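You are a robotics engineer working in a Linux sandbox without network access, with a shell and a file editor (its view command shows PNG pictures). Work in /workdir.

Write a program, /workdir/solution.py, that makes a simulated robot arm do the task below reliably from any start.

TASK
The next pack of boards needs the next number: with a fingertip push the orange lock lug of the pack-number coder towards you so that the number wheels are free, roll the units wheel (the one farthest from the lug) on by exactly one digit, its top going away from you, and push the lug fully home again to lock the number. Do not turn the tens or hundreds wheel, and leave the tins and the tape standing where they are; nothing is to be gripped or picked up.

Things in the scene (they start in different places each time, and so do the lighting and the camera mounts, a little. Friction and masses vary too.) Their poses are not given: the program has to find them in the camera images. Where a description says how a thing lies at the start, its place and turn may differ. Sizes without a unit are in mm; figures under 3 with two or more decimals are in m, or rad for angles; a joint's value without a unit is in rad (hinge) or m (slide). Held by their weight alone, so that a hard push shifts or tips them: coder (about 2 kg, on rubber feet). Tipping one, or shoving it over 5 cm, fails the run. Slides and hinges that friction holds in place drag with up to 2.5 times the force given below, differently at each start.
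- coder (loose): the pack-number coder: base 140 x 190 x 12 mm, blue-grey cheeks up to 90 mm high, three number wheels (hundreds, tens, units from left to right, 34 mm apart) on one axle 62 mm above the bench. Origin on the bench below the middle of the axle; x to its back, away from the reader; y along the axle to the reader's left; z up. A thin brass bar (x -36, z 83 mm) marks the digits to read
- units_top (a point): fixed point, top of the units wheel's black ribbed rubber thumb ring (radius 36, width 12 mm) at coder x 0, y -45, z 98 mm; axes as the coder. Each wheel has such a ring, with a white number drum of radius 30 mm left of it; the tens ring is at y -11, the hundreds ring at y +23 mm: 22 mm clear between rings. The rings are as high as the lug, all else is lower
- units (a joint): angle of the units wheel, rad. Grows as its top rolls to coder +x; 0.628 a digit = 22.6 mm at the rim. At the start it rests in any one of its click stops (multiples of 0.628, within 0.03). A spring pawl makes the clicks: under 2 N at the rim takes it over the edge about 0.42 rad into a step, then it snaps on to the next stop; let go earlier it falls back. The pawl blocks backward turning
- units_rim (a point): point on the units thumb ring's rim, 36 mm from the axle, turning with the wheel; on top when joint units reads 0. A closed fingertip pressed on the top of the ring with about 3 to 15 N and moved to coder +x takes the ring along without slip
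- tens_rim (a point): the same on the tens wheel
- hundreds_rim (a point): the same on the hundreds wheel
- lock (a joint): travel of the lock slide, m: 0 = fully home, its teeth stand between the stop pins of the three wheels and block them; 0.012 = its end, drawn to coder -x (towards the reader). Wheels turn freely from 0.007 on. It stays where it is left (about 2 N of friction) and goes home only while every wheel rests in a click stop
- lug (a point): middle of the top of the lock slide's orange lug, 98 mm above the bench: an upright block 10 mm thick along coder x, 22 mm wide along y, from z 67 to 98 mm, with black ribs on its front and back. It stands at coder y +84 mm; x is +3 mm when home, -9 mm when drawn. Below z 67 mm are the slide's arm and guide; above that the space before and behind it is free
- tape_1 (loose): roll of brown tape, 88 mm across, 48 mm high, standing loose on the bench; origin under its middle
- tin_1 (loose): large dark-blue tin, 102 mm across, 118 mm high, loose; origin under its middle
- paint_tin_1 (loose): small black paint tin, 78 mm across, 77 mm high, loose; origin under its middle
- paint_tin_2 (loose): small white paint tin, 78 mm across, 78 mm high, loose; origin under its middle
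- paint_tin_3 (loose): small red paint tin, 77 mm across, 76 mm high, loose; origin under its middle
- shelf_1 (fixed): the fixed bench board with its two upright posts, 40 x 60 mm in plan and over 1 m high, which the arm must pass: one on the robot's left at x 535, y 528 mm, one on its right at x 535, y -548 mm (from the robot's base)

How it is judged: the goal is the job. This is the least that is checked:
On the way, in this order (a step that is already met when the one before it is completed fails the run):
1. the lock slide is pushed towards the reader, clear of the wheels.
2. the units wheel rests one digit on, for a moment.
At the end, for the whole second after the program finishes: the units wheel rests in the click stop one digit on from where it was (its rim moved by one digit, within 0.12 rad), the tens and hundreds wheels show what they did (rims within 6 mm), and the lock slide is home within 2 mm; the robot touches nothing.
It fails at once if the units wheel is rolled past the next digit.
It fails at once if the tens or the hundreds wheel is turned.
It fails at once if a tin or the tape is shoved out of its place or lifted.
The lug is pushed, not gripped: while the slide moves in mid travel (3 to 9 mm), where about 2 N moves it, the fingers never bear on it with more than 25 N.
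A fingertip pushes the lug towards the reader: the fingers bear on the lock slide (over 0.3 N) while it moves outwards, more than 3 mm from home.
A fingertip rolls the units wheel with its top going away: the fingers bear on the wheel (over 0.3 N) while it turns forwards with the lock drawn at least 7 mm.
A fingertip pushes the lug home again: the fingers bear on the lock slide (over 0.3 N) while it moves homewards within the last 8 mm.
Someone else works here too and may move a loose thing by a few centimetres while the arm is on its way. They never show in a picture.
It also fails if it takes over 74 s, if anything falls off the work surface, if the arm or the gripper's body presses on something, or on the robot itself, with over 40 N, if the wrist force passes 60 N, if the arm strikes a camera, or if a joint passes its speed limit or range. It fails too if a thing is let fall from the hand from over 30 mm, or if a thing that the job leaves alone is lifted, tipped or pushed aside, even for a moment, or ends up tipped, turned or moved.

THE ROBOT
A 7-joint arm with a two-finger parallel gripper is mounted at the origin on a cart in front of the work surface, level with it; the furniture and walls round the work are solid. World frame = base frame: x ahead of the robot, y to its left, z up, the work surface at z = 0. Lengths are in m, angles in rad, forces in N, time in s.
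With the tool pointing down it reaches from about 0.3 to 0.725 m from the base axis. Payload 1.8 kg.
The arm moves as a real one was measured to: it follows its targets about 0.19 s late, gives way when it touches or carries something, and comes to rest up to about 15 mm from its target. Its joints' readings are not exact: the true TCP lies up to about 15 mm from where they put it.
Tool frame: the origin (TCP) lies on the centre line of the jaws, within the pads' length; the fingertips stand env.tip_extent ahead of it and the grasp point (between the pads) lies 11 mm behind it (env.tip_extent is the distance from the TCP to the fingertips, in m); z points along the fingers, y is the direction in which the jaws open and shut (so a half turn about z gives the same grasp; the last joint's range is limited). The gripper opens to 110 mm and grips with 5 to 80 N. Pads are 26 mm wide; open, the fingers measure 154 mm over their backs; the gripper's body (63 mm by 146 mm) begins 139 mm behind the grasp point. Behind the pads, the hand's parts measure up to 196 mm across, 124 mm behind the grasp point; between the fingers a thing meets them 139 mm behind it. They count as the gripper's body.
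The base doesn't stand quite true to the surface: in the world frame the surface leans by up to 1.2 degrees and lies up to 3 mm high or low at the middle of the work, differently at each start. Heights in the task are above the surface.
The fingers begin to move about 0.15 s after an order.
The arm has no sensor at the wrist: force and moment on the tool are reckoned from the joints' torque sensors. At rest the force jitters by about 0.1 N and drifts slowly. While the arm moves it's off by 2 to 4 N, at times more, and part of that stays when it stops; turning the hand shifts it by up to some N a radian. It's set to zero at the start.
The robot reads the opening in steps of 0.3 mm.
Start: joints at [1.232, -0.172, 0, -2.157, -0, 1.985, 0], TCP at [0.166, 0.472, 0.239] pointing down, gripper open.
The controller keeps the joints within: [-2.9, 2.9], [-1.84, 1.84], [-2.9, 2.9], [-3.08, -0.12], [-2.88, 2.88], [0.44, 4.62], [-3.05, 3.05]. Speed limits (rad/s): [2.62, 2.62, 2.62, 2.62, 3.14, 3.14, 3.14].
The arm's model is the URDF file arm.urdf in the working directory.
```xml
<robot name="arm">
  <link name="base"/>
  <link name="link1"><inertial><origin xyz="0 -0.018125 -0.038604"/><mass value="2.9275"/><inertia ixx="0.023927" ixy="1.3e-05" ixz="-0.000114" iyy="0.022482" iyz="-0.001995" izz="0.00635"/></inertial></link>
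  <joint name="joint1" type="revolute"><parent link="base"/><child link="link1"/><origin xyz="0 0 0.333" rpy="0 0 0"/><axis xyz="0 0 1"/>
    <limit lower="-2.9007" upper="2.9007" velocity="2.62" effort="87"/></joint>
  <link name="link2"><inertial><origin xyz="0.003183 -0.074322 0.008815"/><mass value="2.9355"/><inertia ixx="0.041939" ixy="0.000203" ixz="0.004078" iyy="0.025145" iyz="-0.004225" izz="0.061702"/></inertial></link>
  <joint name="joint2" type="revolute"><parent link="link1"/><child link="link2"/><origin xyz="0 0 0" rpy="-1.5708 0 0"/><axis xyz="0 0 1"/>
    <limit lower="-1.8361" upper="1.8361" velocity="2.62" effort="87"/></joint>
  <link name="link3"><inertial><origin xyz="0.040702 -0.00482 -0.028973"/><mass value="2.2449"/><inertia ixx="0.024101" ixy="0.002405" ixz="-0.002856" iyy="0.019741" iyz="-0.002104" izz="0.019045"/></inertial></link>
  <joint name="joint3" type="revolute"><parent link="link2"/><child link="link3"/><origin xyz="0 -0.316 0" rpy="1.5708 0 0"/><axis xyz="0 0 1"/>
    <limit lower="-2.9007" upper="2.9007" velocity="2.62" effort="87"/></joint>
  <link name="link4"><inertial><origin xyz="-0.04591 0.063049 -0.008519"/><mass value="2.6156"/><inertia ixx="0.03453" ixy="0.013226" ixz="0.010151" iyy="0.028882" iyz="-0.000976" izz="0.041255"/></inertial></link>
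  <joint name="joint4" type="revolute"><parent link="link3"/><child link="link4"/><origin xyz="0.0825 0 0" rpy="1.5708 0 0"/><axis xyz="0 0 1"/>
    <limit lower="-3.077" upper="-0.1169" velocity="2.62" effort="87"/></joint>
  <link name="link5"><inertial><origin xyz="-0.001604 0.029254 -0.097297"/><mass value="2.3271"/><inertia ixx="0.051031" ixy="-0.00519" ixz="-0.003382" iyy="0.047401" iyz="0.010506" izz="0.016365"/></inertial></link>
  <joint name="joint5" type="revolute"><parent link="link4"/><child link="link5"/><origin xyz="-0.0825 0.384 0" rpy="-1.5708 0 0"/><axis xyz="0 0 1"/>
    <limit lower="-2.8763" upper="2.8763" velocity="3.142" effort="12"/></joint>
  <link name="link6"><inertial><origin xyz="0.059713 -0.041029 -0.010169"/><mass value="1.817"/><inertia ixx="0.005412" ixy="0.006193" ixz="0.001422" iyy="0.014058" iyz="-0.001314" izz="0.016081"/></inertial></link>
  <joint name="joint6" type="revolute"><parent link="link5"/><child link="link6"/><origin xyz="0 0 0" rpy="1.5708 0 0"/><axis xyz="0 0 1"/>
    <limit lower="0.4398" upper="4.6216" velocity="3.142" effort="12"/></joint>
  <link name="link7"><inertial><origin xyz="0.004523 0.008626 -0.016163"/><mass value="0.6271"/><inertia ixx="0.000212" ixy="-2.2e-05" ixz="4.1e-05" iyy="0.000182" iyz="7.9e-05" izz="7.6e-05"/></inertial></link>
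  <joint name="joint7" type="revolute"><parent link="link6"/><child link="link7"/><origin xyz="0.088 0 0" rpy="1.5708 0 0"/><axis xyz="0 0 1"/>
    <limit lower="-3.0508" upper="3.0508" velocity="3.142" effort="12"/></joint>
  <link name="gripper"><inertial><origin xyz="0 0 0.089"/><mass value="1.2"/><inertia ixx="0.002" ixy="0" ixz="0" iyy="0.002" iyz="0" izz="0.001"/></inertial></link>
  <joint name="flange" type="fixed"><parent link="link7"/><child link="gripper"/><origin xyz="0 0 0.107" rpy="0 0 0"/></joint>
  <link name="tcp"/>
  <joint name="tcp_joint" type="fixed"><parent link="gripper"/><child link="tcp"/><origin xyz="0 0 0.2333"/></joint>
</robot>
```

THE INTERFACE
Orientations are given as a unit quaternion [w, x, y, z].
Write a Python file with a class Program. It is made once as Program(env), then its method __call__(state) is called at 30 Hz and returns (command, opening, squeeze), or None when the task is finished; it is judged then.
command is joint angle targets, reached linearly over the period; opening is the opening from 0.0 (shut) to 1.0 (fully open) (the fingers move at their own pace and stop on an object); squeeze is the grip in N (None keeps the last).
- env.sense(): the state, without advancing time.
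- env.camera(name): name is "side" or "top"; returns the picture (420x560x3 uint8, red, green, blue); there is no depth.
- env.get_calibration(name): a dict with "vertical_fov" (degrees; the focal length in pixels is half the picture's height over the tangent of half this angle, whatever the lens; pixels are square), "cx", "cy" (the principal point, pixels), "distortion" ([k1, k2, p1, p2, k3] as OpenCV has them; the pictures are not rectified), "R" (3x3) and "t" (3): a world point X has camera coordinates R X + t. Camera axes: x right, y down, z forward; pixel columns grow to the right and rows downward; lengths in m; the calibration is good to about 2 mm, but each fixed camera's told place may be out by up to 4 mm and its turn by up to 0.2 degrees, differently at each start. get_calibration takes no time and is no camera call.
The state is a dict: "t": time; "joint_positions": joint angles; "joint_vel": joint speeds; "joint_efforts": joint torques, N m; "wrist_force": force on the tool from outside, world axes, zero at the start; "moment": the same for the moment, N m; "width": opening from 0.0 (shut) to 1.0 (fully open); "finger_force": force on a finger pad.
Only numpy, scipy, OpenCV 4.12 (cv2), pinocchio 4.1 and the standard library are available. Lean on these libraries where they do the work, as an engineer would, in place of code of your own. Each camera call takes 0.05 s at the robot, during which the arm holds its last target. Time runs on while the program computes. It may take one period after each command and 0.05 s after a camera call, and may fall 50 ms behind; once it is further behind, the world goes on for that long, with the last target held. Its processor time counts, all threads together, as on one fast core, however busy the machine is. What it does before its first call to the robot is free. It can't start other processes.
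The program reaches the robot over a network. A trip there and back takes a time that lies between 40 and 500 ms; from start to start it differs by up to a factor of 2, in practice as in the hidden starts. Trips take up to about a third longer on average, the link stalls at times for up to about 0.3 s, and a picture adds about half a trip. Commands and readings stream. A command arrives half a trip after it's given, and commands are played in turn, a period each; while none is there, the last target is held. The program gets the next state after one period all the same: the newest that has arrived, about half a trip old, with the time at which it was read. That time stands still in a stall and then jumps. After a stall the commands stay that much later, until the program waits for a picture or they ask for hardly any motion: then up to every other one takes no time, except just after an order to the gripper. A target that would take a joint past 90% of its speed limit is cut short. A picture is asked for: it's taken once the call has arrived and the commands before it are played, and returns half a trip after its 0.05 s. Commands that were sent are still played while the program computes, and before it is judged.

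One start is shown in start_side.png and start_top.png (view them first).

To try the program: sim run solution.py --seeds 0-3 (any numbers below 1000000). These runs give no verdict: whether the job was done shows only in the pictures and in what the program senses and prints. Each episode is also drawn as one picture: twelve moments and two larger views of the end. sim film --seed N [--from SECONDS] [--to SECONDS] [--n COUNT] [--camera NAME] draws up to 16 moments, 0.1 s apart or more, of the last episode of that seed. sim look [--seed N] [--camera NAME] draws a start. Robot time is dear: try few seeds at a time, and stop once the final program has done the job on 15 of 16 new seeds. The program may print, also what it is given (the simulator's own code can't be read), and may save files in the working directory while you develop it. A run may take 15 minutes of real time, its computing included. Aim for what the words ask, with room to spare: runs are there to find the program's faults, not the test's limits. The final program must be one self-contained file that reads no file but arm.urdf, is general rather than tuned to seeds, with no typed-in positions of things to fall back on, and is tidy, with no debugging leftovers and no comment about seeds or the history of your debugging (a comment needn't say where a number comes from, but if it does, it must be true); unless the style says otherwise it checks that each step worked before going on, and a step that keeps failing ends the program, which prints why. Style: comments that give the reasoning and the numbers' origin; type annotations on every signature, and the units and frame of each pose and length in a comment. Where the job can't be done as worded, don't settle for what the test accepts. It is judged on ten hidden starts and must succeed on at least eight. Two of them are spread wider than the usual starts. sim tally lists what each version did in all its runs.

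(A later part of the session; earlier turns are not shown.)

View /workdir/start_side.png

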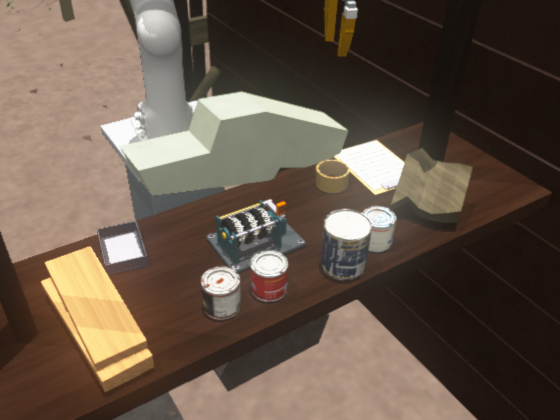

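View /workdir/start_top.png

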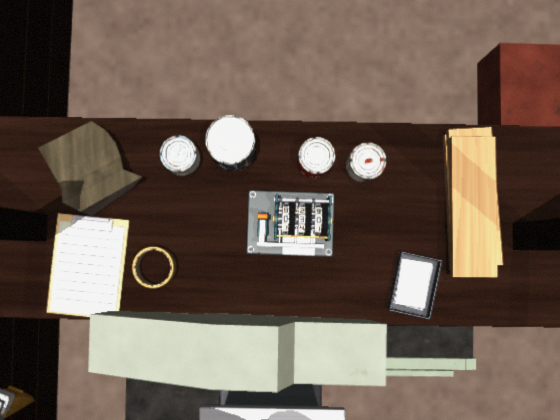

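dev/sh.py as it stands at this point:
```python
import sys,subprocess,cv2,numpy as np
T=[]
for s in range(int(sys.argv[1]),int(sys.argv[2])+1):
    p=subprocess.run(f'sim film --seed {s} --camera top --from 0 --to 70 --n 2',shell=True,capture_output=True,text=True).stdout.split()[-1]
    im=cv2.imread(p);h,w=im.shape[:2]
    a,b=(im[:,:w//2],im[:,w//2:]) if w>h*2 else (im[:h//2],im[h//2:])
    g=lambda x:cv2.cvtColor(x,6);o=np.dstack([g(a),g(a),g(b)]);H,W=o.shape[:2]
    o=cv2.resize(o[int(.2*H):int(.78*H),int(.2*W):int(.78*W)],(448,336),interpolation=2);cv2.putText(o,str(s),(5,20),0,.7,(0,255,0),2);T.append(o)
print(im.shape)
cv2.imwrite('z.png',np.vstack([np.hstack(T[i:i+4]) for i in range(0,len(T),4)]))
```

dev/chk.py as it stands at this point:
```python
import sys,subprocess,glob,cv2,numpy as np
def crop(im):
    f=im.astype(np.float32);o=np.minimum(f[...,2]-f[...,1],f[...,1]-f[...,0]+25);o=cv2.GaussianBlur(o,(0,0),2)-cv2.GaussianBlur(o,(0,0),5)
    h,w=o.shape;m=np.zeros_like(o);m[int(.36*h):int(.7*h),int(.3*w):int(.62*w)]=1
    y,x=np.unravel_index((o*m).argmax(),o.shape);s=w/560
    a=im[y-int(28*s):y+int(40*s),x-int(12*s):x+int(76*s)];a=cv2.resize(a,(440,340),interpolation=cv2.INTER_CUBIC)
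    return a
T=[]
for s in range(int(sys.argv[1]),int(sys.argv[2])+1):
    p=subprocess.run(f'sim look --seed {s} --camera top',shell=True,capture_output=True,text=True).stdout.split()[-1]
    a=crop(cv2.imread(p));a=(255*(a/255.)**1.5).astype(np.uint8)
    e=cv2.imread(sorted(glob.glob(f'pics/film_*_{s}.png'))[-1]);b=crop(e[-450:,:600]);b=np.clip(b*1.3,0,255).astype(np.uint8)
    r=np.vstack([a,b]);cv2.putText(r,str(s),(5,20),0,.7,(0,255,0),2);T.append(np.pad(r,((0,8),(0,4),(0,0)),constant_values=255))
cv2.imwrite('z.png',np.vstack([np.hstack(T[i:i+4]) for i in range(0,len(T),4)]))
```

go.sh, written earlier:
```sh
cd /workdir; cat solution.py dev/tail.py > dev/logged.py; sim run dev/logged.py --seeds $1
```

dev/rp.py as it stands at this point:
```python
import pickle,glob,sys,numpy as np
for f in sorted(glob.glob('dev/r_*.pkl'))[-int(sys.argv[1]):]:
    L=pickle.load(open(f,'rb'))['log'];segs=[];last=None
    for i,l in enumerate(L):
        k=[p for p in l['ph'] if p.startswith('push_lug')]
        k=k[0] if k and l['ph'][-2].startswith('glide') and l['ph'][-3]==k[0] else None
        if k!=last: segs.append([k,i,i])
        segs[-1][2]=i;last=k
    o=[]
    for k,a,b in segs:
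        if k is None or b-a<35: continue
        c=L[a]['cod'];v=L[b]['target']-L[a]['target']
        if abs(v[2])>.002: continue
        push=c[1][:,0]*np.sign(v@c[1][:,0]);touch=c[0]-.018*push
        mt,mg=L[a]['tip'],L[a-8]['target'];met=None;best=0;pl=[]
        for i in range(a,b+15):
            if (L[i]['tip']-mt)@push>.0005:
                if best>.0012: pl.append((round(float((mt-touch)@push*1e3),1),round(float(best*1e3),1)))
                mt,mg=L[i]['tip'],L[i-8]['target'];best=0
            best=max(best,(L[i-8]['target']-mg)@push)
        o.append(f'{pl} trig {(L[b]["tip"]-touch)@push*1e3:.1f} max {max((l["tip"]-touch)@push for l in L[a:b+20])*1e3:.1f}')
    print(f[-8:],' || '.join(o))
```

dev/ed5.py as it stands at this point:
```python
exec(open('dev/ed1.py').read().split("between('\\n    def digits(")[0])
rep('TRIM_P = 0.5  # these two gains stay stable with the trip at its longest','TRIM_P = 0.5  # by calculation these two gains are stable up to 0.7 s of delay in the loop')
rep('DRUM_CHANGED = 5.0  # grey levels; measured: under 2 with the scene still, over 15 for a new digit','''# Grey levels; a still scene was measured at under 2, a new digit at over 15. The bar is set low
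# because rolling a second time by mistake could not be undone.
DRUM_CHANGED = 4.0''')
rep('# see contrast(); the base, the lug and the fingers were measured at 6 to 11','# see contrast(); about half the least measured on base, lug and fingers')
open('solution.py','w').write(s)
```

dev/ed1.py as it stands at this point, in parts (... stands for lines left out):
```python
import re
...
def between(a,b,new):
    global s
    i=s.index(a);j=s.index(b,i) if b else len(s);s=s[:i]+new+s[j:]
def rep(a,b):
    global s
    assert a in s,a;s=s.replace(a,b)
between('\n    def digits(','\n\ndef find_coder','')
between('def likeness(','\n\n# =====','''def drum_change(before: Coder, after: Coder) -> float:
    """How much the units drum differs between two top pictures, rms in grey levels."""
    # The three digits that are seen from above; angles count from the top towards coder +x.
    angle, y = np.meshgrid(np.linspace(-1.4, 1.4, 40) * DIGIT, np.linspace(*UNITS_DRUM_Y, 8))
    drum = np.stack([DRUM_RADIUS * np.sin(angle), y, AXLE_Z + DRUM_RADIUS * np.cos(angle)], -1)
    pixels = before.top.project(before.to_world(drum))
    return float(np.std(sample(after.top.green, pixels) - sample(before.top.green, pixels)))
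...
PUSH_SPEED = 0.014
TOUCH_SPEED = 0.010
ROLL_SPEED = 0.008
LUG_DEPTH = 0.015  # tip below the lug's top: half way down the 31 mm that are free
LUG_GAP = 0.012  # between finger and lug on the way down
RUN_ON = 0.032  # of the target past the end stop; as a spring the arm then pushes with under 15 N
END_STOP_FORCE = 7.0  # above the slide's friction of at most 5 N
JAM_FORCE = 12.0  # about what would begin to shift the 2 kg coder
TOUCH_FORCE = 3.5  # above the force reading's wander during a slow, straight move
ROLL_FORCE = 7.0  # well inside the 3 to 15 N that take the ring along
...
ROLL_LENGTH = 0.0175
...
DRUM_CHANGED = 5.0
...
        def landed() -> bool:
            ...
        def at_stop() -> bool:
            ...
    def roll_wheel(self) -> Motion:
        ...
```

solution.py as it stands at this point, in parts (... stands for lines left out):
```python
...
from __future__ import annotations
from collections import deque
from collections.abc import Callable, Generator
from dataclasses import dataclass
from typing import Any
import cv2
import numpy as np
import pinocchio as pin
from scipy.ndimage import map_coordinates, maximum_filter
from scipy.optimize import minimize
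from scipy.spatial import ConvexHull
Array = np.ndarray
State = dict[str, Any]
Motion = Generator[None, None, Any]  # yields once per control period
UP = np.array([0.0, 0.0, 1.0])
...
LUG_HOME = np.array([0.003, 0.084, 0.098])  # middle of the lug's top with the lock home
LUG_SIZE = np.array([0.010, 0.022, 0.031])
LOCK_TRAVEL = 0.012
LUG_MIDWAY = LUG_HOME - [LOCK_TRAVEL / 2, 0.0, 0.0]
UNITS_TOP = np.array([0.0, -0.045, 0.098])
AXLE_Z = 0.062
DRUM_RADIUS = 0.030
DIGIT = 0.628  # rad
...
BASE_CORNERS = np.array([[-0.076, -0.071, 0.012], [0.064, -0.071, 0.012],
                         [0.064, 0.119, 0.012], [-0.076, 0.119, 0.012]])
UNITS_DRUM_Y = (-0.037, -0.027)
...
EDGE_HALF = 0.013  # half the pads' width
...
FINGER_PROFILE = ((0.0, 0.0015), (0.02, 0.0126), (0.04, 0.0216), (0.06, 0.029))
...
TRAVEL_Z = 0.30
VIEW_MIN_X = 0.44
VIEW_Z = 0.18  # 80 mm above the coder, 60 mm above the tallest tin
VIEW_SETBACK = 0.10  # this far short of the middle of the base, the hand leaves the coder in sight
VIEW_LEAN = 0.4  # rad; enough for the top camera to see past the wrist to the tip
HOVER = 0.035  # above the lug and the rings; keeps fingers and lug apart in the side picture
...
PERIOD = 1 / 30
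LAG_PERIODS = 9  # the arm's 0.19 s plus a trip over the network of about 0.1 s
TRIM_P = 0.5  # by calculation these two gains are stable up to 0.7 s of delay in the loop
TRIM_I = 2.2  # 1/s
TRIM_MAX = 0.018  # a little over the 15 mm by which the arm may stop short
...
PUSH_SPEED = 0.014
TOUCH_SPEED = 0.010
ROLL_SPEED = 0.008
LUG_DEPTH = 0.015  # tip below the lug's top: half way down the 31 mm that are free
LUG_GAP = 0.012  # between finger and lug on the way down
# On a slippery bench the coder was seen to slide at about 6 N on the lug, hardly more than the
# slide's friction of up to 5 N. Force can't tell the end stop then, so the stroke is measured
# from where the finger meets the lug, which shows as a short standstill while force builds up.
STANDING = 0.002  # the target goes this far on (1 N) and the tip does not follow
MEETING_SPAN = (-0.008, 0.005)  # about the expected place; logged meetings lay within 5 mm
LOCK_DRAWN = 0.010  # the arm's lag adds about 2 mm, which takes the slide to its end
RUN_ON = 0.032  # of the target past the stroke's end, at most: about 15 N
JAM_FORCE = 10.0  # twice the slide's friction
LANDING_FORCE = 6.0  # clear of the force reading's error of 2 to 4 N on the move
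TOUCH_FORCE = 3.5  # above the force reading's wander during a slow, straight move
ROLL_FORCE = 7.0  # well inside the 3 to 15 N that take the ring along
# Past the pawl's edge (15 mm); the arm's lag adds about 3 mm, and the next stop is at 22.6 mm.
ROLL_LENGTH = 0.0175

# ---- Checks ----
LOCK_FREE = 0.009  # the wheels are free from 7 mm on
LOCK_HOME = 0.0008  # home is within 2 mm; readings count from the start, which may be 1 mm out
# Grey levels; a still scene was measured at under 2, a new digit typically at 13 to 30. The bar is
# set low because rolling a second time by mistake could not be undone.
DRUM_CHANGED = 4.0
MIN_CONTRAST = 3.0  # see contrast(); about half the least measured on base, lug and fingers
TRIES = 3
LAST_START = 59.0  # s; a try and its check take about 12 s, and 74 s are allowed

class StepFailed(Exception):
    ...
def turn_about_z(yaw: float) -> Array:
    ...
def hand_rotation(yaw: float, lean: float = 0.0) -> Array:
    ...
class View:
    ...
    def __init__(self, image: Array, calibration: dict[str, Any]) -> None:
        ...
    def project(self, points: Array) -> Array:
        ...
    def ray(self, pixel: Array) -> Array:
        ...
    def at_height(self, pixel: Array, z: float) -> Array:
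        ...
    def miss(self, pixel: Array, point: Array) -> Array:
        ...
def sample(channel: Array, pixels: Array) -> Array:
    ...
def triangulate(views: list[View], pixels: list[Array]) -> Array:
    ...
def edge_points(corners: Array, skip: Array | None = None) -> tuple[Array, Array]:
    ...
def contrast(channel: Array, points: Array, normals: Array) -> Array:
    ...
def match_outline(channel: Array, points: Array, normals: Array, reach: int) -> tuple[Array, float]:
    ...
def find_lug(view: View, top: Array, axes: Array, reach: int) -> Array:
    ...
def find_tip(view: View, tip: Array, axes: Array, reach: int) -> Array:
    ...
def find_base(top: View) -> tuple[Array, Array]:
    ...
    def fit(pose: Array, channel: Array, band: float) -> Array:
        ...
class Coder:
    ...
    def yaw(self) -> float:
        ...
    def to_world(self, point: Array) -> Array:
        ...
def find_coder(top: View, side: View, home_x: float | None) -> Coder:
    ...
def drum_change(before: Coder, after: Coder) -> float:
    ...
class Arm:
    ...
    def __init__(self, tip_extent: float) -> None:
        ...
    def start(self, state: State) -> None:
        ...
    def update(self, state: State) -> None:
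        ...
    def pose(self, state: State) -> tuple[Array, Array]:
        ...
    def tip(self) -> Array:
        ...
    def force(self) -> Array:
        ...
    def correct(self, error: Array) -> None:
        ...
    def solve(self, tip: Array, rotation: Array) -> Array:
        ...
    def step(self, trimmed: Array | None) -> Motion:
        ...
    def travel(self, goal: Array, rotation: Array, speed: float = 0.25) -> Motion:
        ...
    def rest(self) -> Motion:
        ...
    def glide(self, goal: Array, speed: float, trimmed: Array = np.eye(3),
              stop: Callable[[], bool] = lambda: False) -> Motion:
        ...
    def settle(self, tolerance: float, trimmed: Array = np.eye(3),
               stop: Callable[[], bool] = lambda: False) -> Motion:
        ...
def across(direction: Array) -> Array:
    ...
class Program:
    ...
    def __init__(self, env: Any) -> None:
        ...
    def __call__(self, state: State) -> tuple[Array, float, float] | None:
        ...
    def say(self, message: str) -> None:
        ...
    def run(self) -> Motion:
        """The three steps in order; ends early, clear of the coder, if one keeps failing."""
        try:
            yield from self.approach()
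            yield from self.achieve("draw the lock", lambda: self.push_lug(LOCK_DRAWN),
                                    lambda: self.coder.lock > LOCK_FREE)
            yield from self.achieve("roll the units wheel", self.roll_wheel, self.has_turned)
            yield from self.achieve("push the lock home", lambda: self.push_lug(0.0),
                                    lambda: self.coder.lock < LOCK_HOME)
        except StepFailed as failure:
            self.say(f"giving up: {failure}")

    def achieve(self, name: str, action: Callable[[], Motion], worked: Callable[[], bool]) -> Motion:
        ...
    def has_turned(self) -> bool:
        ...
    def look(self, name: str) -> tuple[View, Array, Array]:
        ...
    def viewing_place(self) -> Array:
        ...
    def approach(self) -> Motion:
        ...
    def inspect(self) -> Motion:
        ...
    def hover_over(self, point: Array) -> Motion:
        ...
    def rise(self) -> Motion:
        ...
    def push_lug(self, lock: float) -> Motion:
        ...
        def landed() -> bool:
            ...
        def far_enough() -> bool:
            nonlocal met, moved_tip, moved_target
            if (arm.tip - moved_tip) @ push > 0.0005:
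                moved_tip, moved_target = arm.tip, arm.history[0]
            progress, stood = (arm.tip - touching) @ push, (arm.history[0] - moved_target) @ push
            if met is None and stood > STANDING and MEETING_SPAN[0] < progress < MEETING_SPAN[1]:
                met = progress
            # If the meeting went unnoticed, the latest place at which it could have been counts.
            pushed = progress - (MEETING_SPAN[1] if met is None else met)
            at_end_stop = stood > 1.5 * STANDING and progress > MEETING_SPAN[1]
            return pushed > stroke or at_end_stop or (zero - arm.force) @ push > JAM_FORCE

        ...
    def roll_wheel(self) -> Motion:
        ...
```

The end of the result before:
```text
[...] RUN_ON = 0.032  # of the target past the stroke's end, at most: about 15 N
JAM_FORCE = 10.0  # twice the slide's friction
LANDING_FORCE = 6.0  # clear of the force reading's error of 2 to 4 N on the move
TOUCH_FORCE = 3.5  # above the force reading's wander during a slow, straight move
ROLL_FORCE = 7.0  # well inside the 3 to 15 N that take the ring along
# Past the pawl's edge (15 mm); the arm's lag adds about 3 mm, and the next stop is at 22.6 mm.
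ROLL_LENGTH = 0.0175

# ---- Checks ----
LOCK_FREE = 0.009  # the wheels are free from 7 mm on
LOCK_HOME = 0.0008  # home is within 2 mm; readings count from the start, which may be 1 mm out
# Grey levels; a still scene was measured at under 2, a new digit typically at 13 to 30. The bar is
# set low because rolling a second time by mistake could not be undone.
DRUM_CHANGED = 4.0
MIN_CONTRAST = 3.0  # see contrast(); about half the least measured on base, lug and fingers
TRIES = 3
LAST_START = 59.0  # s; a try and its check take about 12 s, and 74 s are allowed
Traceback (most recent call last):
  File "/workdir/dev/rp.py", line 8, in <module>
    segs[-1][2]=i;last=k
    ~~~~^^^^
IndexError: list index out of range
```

```bash
cd /workdir; sed -i 's/segs=\[\];last=None/segs=[];last=0/' dev/rp.py; python3 dev/rp.py 9
```

```text
1454.pkl [(-2.8, 7.9), (9.0, 7.5)] trig 18.7 max 22.0 || [(1.2, 3.7)] trig 13.8 max 13.8
1453.pkl [(-2.0, 10.7), (9.9, 8.4)] trig 10.0 max 12.3 || [(0.7, 3.3), (1.2, 1.9), (1.8, 1.9)] trig 13.6 max 13.6
1518.pkl [(-1.8, 4.7), (-1.3, 5.1)] trig 10.3 max 10.3 || [(0.4, 2.8), (0.9, 1.4)] trig 13.0 max 13.0
1517.pkl [(-2.8, 5.6)] trig 8.5 max 8.5 || [(2.4, 1.4)] trig 14.3 max 14.4
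1520.pkl [(-1.6, 7.9), (-0.5, 3.7), (4.0, 1.9), (10.5, 6.1)] trig 10.5 max 11.1 || [(1.3, 3.7)] trig 13.7 max 13.7
1519.pkl [(-1.2, 10.7)] trig 11.2 max 11.2 || [(2.0, 5.1)] trig 14.3 max 14.3
1682.pkl [(-1.8, 1.9), (-1.3, 8.4)] trig 10.3 max 10.3 || [(2.5, 4.2)] trig 13.9 max 15.0
2107.pkl [(-5.9, 5.6), (-5.4, 7.0), (6.8, 1.9)] trig 14.8 max 17.2 || [(2.7, 4.2), (3.2, 1.9)] trig 14.8 max 15.3
2141.pkl [(-2.4, 12.1), (10.0, 3.7)] trig 10.1 max 12.1 || [(2.6, 5.1)] trig 14.9 max 15.1
```

```bash
cd /workdir; cat > dev/ed7.py <<'E'
exec(open('dev/ed1.py').read().split("between('\\n    def digits(")[0])
rep('STANDING = 0.002  # the target goes this far on (1 N) and the tip does not follow','STANDING = 0.0015  # the target goes this far on and the tip does not follow')
rep('1.5 * STANDING','2 * STANDING')
rep('# about the expected place; logged meetings lay within 5 mm','# past the expected place; meetings were measured at -6 to +3 mm')
rep('LOCK_DRAWN = 0.010  # the arm\'s lag adds about 2 mm, which takes the slide to its end\n','''AIM_DRAWN = 0.010  # the arm's lag adds about 2 mm, which takes the slide to its end
AIM_HOME = -0.001  # lock readings count from the start, when the slide may be 1 mm out
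''')
rep('push_lug(LOCK_DRAWN)','push_lug(AIM_DRAWN)');rep('push_lug(0.0)','push_lug(AIM_HOME)')
rep('# home is within 2 mm; readings count from the start, which may be 1 mm out','# home is within 2 mm; this leaves room for that 1 mm at the start')
rep('room for that 1 mm at the start','room for a start 1 mm out')
open('solution.py','w').write(s)
E
python3 dev/ed7.py; bash dev/go.sh 104; python3 dev/rp.py 1; python3 dev/sm.py 1; sim tally | tail -2
```

```text
seed 104: ran (39.66 s, 0.39 s of it while the program computed)
  peaks (forces smoothed over 0.04 s; joint_speed as a share of its limit): {'wrist_N': 6.7, 'joint_speed': 0.49}
  printed:
     16.1 s  draw the lock: done, lock at 11.7 mm
     26.8 s  the units drum's picture changed by 15.9 grey levels
     26.8 s  roll the units wheel: done, lock at 11.5 mm
     38.0 s  push the lock home: done, lock at -0.2 mm
    /workdir/dev/r_1799215376_2237.pkl
seed 104 drawn, picture: /workdir/pics/film_23_104.png
1 run
2237.pkl [(-5.9, 5.6), (-5.4, 7.0)] trig 4.5 max 6.8 || [(2.8, 5.1)] trig 15.3 max 15.3
dev/r_1799215376_2237.pkl end 38.0
  t 0.0 [ 515.1 -148.3   99.8] yaw -23.5 lock 0.0 lugx 6.1 off [0. 0. 0.] [ 0.9 -0. ]
  t 4.5 [ 514.9 -148.4   99.5] yaw -23.5 lock 0.0 lugx 5.9 off [-6.4  3.6  1.2] [ 1. -0.]
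  t 6.7 [ 514.9 -148.4   99.5] yaw -23.5 lock 0.0 lugx 5.9 off [-4.9  1.8 -1.8] [ 1. -0.]
  t 16.1 [ 514.9 -148.2  100.1] yaw -23.5 lock 11.7 lugx -5.8 off [-6.7  4.1  0.6] [ 0.7 -0. ]
  t 17.9 [ 514.9 -148.2  100.1] yaw -23.5 lock 11.7 lugx -5.8 off [-5.7  4.3 -0.6] [ 0.7 -0. ]
  t 26.8 [ 514.9 -148.1  100.1] yaw -23.5 lock 11.5 lugx -5.7 off [-7.2  4.4  0. ] [ 0.7 -0. ]
  t 28.6 [ 514.9 -148.1  100.1] yaw -23.5 lock 11.5 lugx -5.7 off [-7.3  3.  -0.7] [ 0.7 -0. ]
  t 38.0 [ 514.9 -148.2   99.8] yaw -23.5 lock -0.2 lugx 6.1 off [-7.8  4.2 -0.2] [ 0.9 -0. ]
  roll land [-10.2 -45.   96.7] trig [  6.8 -45.   96.5] off [ 11.9 -45.   99.1] stroke 22.1
  drum [5.4, 15.9, 2.1]
version 9, dev/logged.py: 1 runs, on seeds 104; peak wrist force 7 N, highest fall 0 mm, largest shift of a thing to be left alone 0 mm
The program as it stands hasn't run.
```

```bash
cd /workdir; sed -i 's/a still scene was measured at under 2,/a still scene was measured at 1 to 2,/' solution.py; sim run solution.py --seeds 200-207 | grep -v drawn,; sim tally | tail -1; python3 dev/sh.py 200 207; cp z.png z2.png; python3 dev/chk.py 200 207
```

View /workdir/z.png

View /workdir/z2.png

```text
seed 200: ran (38.44 s, 0.36 s of it while the program computed)
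  peaks (forces smoothed over 0.04 s; joint_speed as a share of its limit): {'wrist_N': 6.98, 'joint_speed': 0.46}
  printed:
     15.0 s  draw the lock: done, lock at 11.7 mm
     25.8 s  the units drum's picture changed by 18.8 grey levels
     25.8 s  roll the units wheel: done, lock at 11.8 mm
     36.8 s  push the lock home: done, lock at -0.3 mm
seed 201: ran (40.83 s, 0.38 s of it while the program computed)
  peaks (forces smoothed over 0.04 s; joint_speed as a share of its limit): {'wrist_N': 7.39, 'joint_speed': 0.48}
  printed:
     16.8 s  draw the lock: done, lock at 11.5 mm
     27.6 s  the units drum's picture changed by 19.0 grey levels
     27.6 s  roll the units wheel: done, lock at 11.5 mm
     39.1 s  push the lock home: done, lock at -0.4 mm
seed 202: ran (36.91 s, 0.37 s of it while the program computed)
  peaks (forces smoothed over 0.04 s; joint_speed as a share of its limit): {'wrist_N': 8.43, 'joint_speed': 0.48}
  printed:
     15.0 s  draw the lock: done, lock at 11.7 mm
     25.4 s  the units drum's picture changed by 26.1 grey levels
     25.4 s  roll the units wheel: done, lock at 11.7 mm
     35.2 s  push the lock home: done, lock at -0.4 mm
seed 203: ran (36.36 s, 0.38 s of it while the program computed)
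  peaks (forces smoothed over 0.04 s; joint_speed as a share of its limit): {'wrist_N': 7.57, 'joint_speed': 0.44}
  printed:
     14.5 s  draw the lock: done, lock at 12.1 mm
     24.3 s  the units drum's picture changed by 28.0 grey levels
     24.3 s  roll the units wheel: done, lock at 12.3 mm
     34.7 s  push the lock home: done, lock at 0.0 mm
seed 204: ran (38.71 s, 0.36 s of it while the program computed)
  peaks (forces smoothed over 0.04 s; joint_speed as a share of its limit): {'wrist_N': 6.53, 'joint_speed': 0.51}
  printed:
     15.2 s  draw the lock: done, lock at 11.4 mm
     25.8 s  the units drum's picture changed by 18.4 grey levels
     25.8 s  roll the units wheel: done, lock at 11.4 mm
     37.1 s  push the lock home: done, lock at -0.5 mm
seed 205: ran (37.39 s, 0.37 s of it while the program computed)
  peaks (forces smoothed over 0.04 s; joint_speed as a share of its limit): {'wrist_N': 8.07, 'joint_speed': 0.47}
  printed:
     14.8 s  draw the lock: done, lock at 11.0 mm
     25.1 s  the units drum's picture changed by 25.9 grey levels
     25.1 s  roll the units wheel: done, lock at 11.0 mm
     35.7 s  push the lock home: done, lock at -0.8 mm
seed 206: ran (39.67 s, 0.37 s of it while the program computed)
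  peaks (forces smoothed over 0.04 s; joint_speed as a share of its limit): {'wrist_N': 7.89, 'joint_speed': 0.49}
  printed:
     16.0 s  draw the lock: done, lock at 12.0 mm
     27.0 s  the units drum's picture changed by 25.5 grey levels
     27.0 s  roll the units wheel: done, lock at 12.0 mm
     38.0 s  push the lock home: done, lock at -0.0 mm
seed 207: ran (38.19 s, 0.38 s of it while the program computed)
  peaks (forces smoothed over 0.04 s; joint_speed as a share of its limit): {'wrist_N': 7.95, 'joint_speed': 0.48}
  printed:
     15.1 s  draw the lock: done, lock at 11.3 mm
     25.6 s  the units drum's picture changed by 29.6 grey levels
     25.6 s  roll the units wheel: done, lock at 11.3 mm
     36.5 s  push the lock home: done, lock at -0.8 mm
8 run
version 10, solution.py as it stands: 8 runs, on seeds 200-207; peak wrist force 8 N, highest fall 0 mm, largest shift of a thing to be left alone 0 mm
(450, 1200, 3)
```

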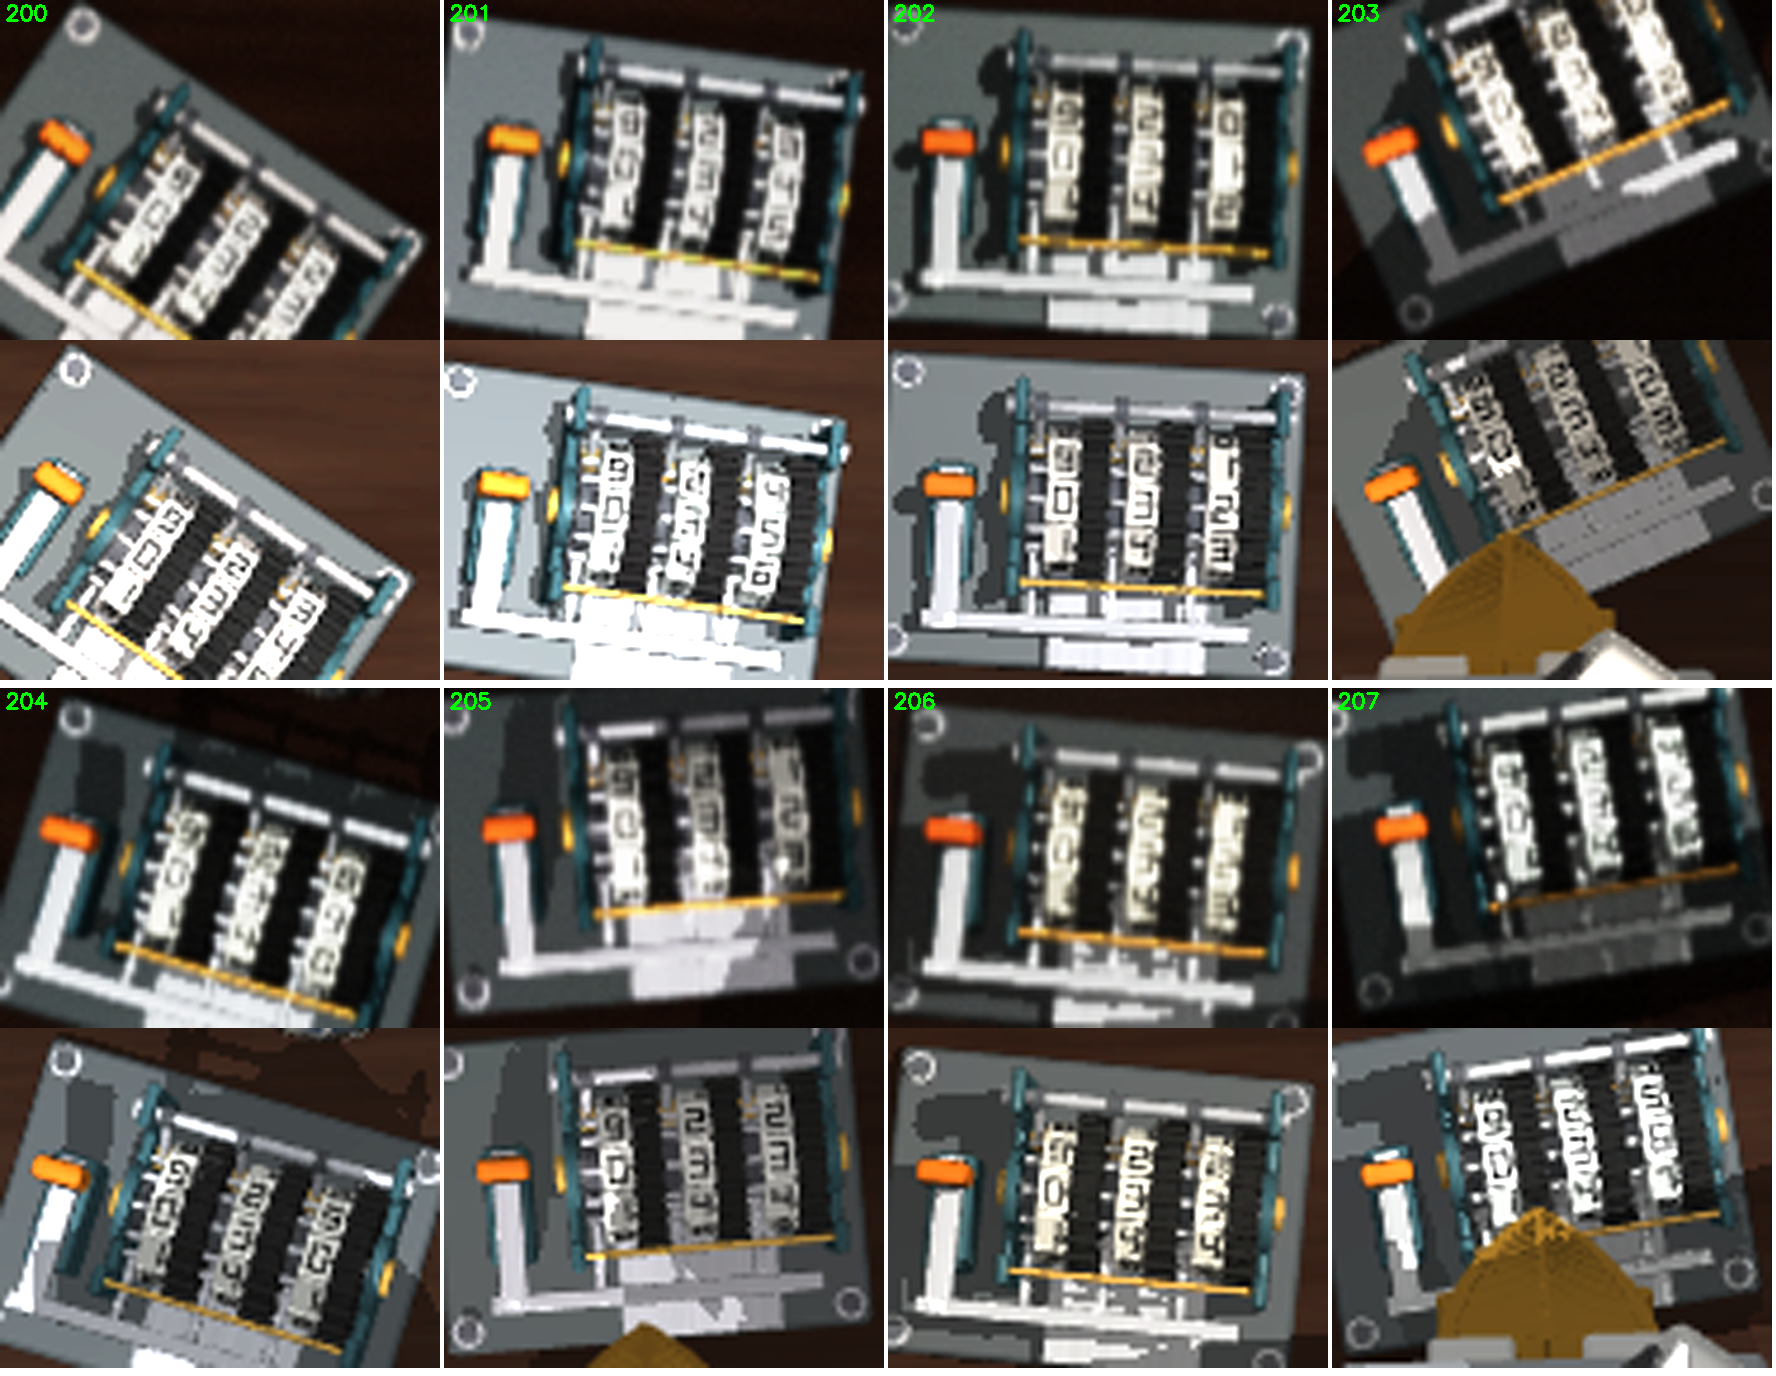

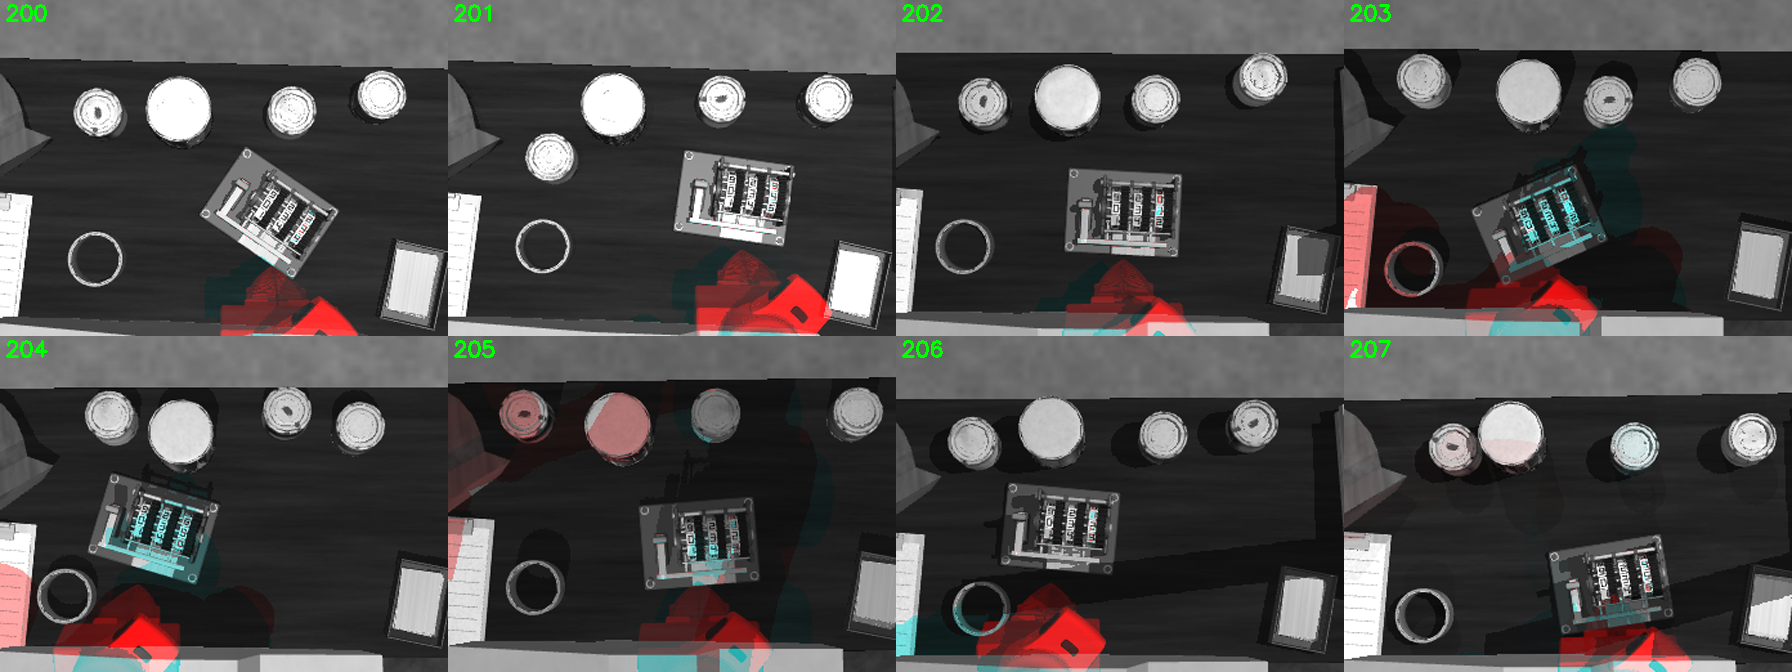

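```bash
cd /workdir; sim run solution.py --seeds 208-215 | grep -v drawn,; sim tally | tail -1; python3 dev/sh.py 208 215; cp z.png z2.png; python3 dev/chk.py 208 215
```

View /workdir/z.png

View /workdir/z2.png

```text
seed 208: ran (40.31 s, 0.36 s of it while the program computed)
  peaks (forces smoothed over 0.04 s; joint_speed as a share of its limit): {'wrist_N': 7.34, 'joint_speed': 0.48}
  printed:
     16.3 s  draw the lock: done, lock at 11.2 mm
     27.0 s  the units drum's picture changed by 24.2 grey levels
     27.0 s  roll the units wheel: done, lock at 11.4 mm
     38.7 s  push the lock home: done, lock at -0.7 mm
seed 209: ran (39.55 s, 0.35 s of it while the program computed)
  peaks (forces smoothed over 0.04 s; joint_speed as a share of its limit): {'wrist_N': 8.72, 'joint_speed': 0.42}
  printed:
     15.3 s  draw the lock: done, lock at 11.0 mm
     27.0 s  the units drum's picture changed by 25.3 grey levels
     27.0 s  roll the units wheel: done, lock at 10.8 mm
     37.8 s  push the lock home: done, lock at -1.1 mm
seed 210: ran (37.61 s, 0.35 s of it while the program computed)
  peaks (forces smoothed over 0.04 s; joint_speed as a share of its limit): {'wrist_N': 7.47, 'joint_speed': 0.48}
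  printed:
     14.9 s  draw the lock: done, lock at 11.6 mm
     25.3 s  the units drum's picture changed by 21.6 grey levels
     25.3 s  roll the units wheel: done, lock at 11.6 mm
     36.0 s  push the lock home: done, lock at -0.2 mm
seed 211: ran (39.49 s, 0.37 s of it while the program computed)
  peaks (forces smoothed over 0.04 s; joint_speed as a share of its limit): {'wrist_N': 7.99, 'joint_speed': 0.49}
  printed:
     16.5 s  draw the lock: done, lock at 10.8 mm
     27.0 s  the units drum's picture changed by 23.1 grey levels
     27.0 s  roll the units wheel: done, lock at 10.8 mm
     37.9 s  push the lock home: done, lock at -0.4 mm
seed 212: ran (38.76 s, 0.36 s of it while the program computed)
  peaks (forces smoothed over 0.04 s; joint_speed as a share of its limit): {'wrist_N': 9.06, 'joint_speed': 0.48}
  printed:
     15.5 s  draw the lock: done, lock at 11.3 mm
     26.7 s  the units drum's picture changed by 26.3 grey levels
     26.7 s  roll the units wheel: done, lock at 11.3 mm
     37.1 s  push the lock home: done, lock at -0.9 mm
seed 213: ran (36.46 s, 0.36 s of it while the program computed)
  peaks (forces smoothed over 0.04 s; joint_speed as a share of its limit): {'wrist_N': 7.46, 'joint_speed': 0.45}
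  printed:
     14.6 s  draw the lock: done, lock at 10.8 mm
     24.5 s  the units drum's picture changed by 25.1 grey levels
     24.5 s  roll the units wheel: done, lock at 10.8 mm
     34.8 s  push the lock home: done, lock at -1.0 mm
seed 214: ran (38.01 s, 0.38 s of it while the program computed)
  peaks (forces smoothed over 0.04 s; joint_speed as a share of its limit): {'wrist_N': 9.27, 'joint_speed': 0.47}
  printed:
     15.3 s  draw the lock: done, lock at 10.9 mm
     26.1 s  the units drum's picture changed by 24.2 grey levels
     26.1 s  roll the units wheel: done, lock at 10.9 mm
     36.4 s  push the lock home: done, lock at -0.8 mm
seed 215: ran (40.17 s, 0.35 s of it while the program computed)
  peaks (forces smoothed over 0.04 s; joint_speed as a share of its limit): {'wrist_N': 8.96, 'joint_speed': 0.48}
  printed:
     16.0 s  draw the lock: done, lock at 11.7 mm
     27.7 s  the units drum's picture changed by 18.2 grey levels
     27.7 s  roll the units wheel: done, lock at 11.7 mm
     38.5 s  push the lock home: done, lock at -0.3 mm
8 run
version 10, solution.py as it stands: 16 runs, on seeds 200-215; peak wrist force 9 N, highest fall 0 mm, largest shift of a thing to be left alone 0 mm
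(450, 1200, 3)
```

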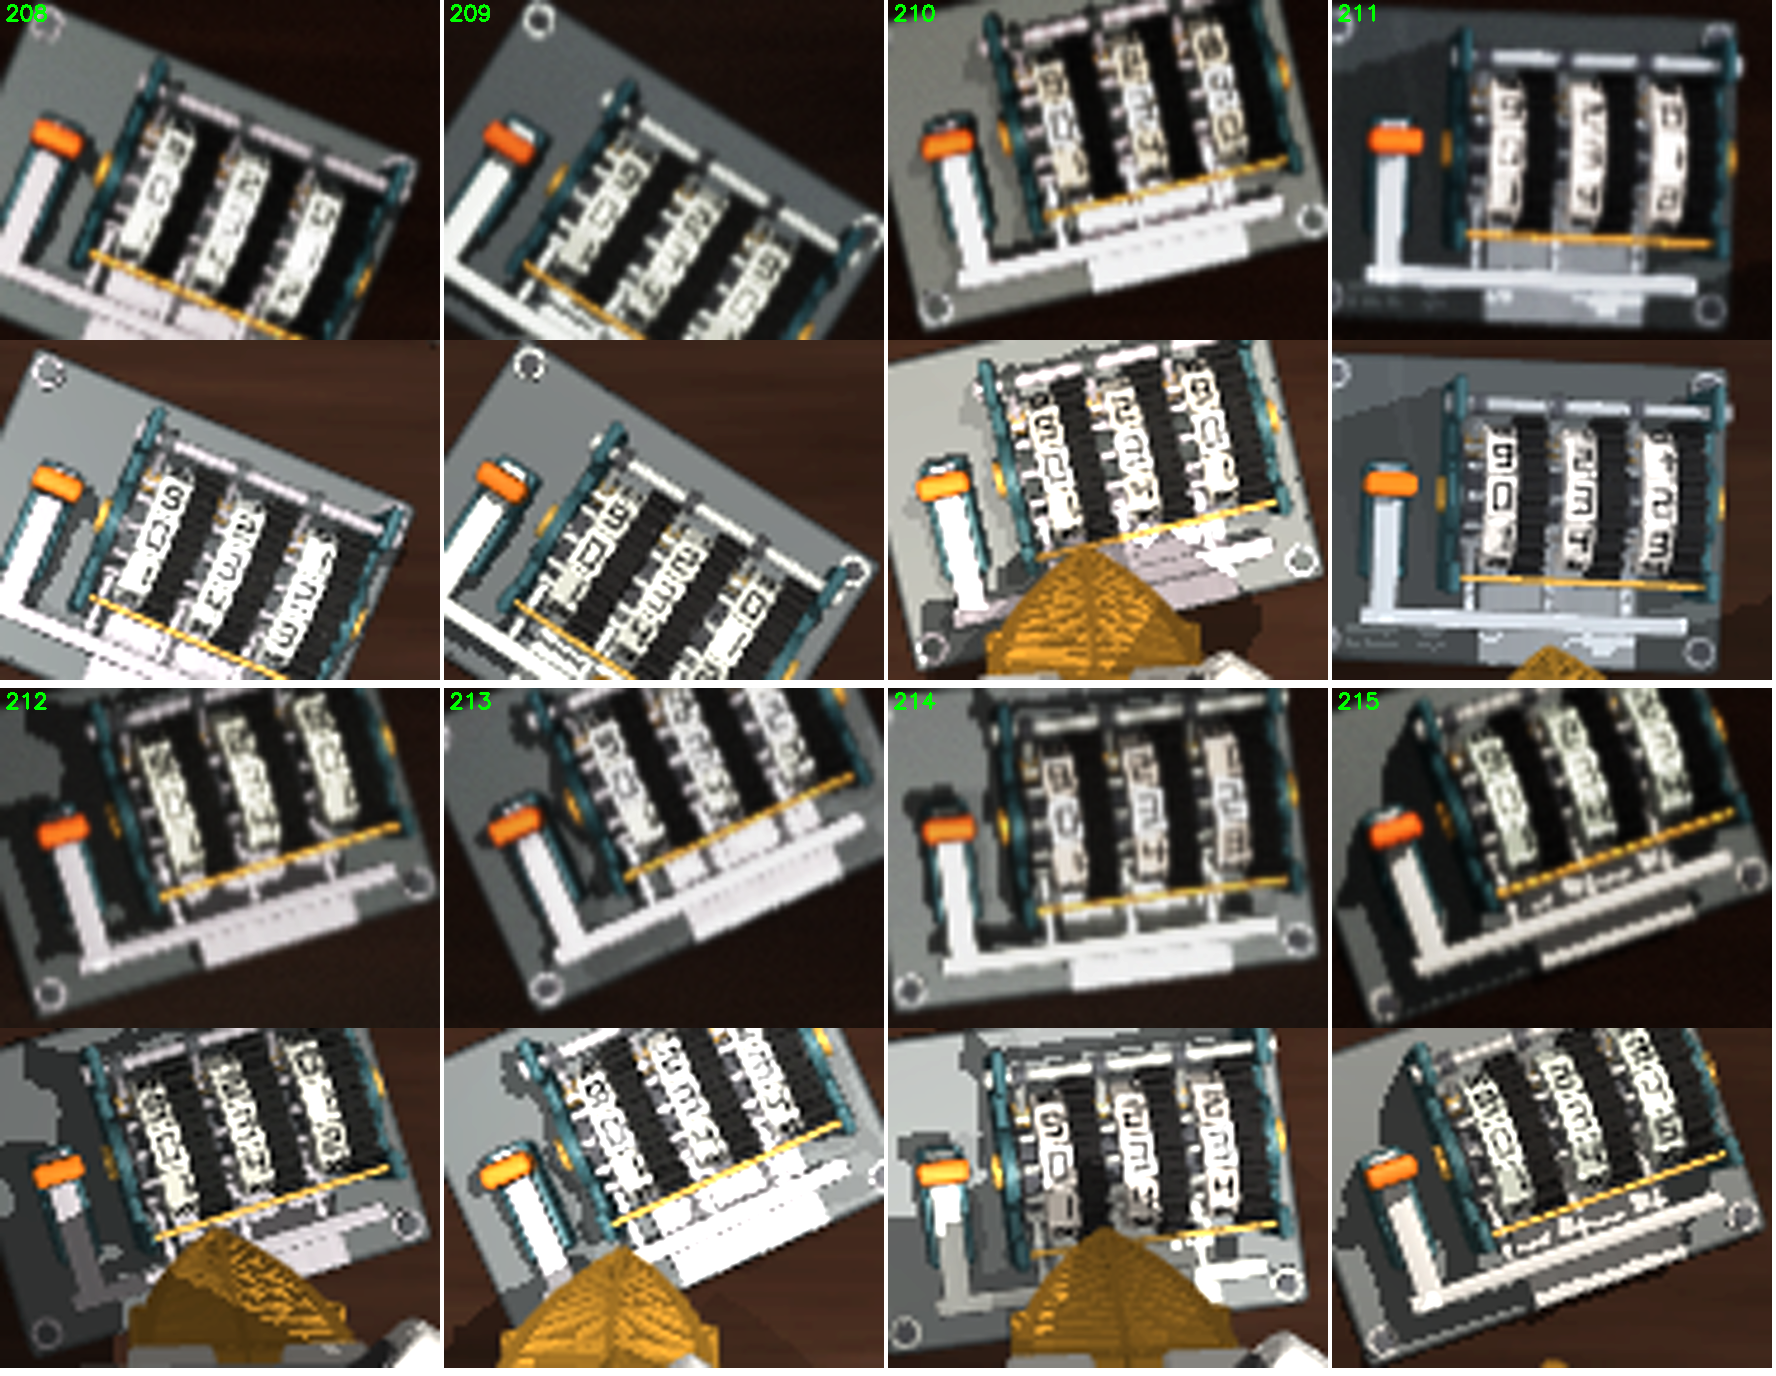

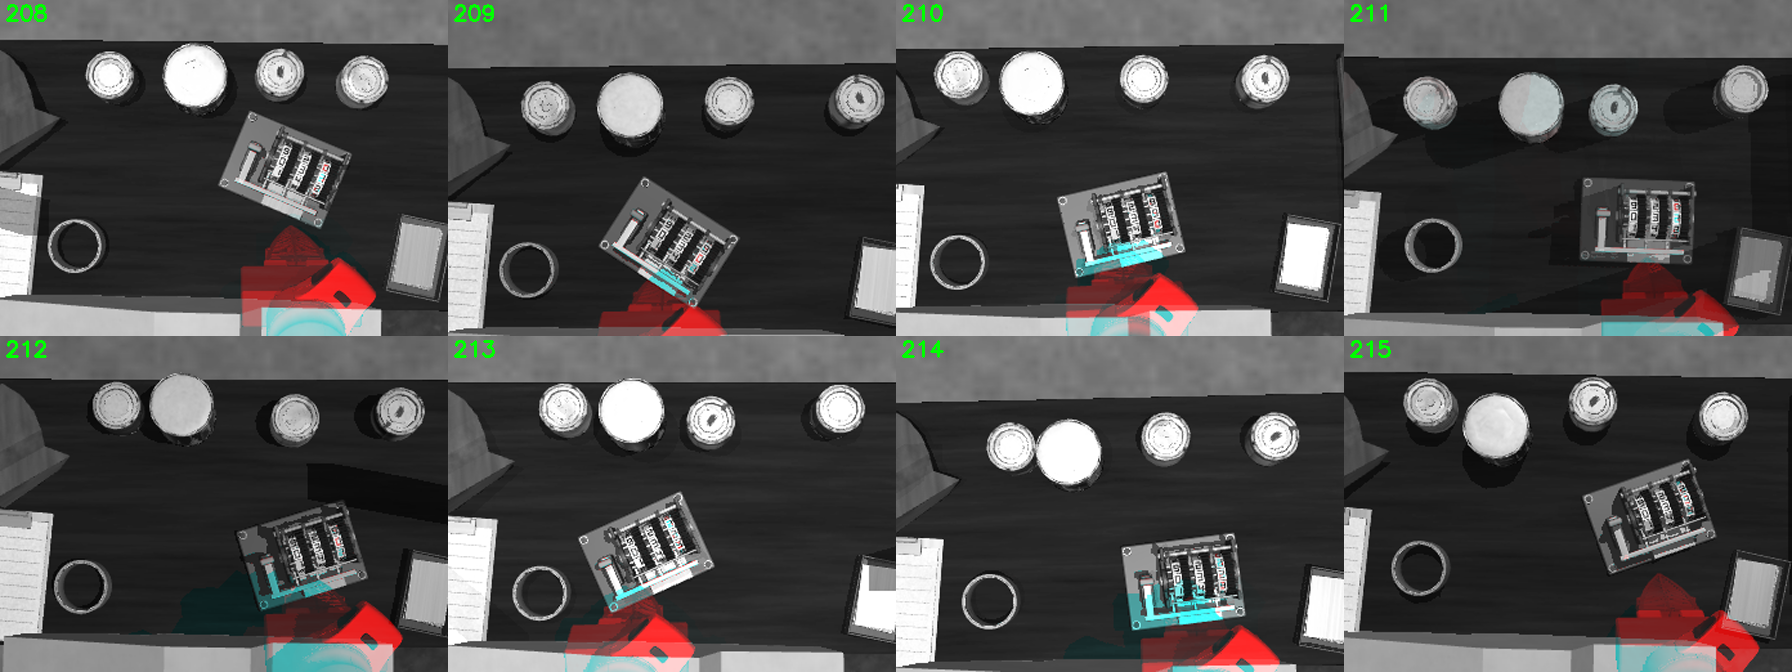

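```bash
cd /workdir; python3 - <<'E'
import ast,re
s=open('solution.py').read();t=ast.parse(s)
for n in ast.walk(t):
    if isinstance(n,ast.FunctionDef):
        if n.returns is None or any(a.annotation is None and a.arg!='self' for a in n.args.args): print('unannotated',n.name)
for k in set(re.findall(r'^([A-Z_]+) =',s,re.M))|set(re.findall(r'def (\w+)',s)):
    if len(re.findall(r'\b'+k+r'\b',s))<2 and not k.startswith('__'): print('unused',k)
print(len(s.splitlines()),'lines; seed/open mentions:',re.findall(r'seed|open\(|pickle',s))
E
rm -f z.png z2.png z3.png; sim tally | tail -1
```

```text
658 lines; seed/open mentions: []
version 10, solution.py as it stands: 16 runs, on seeds 200-215; peak wrist force 9 N, highest fall 0 mm, largest shift of a thing to be left alone 0 mm
```

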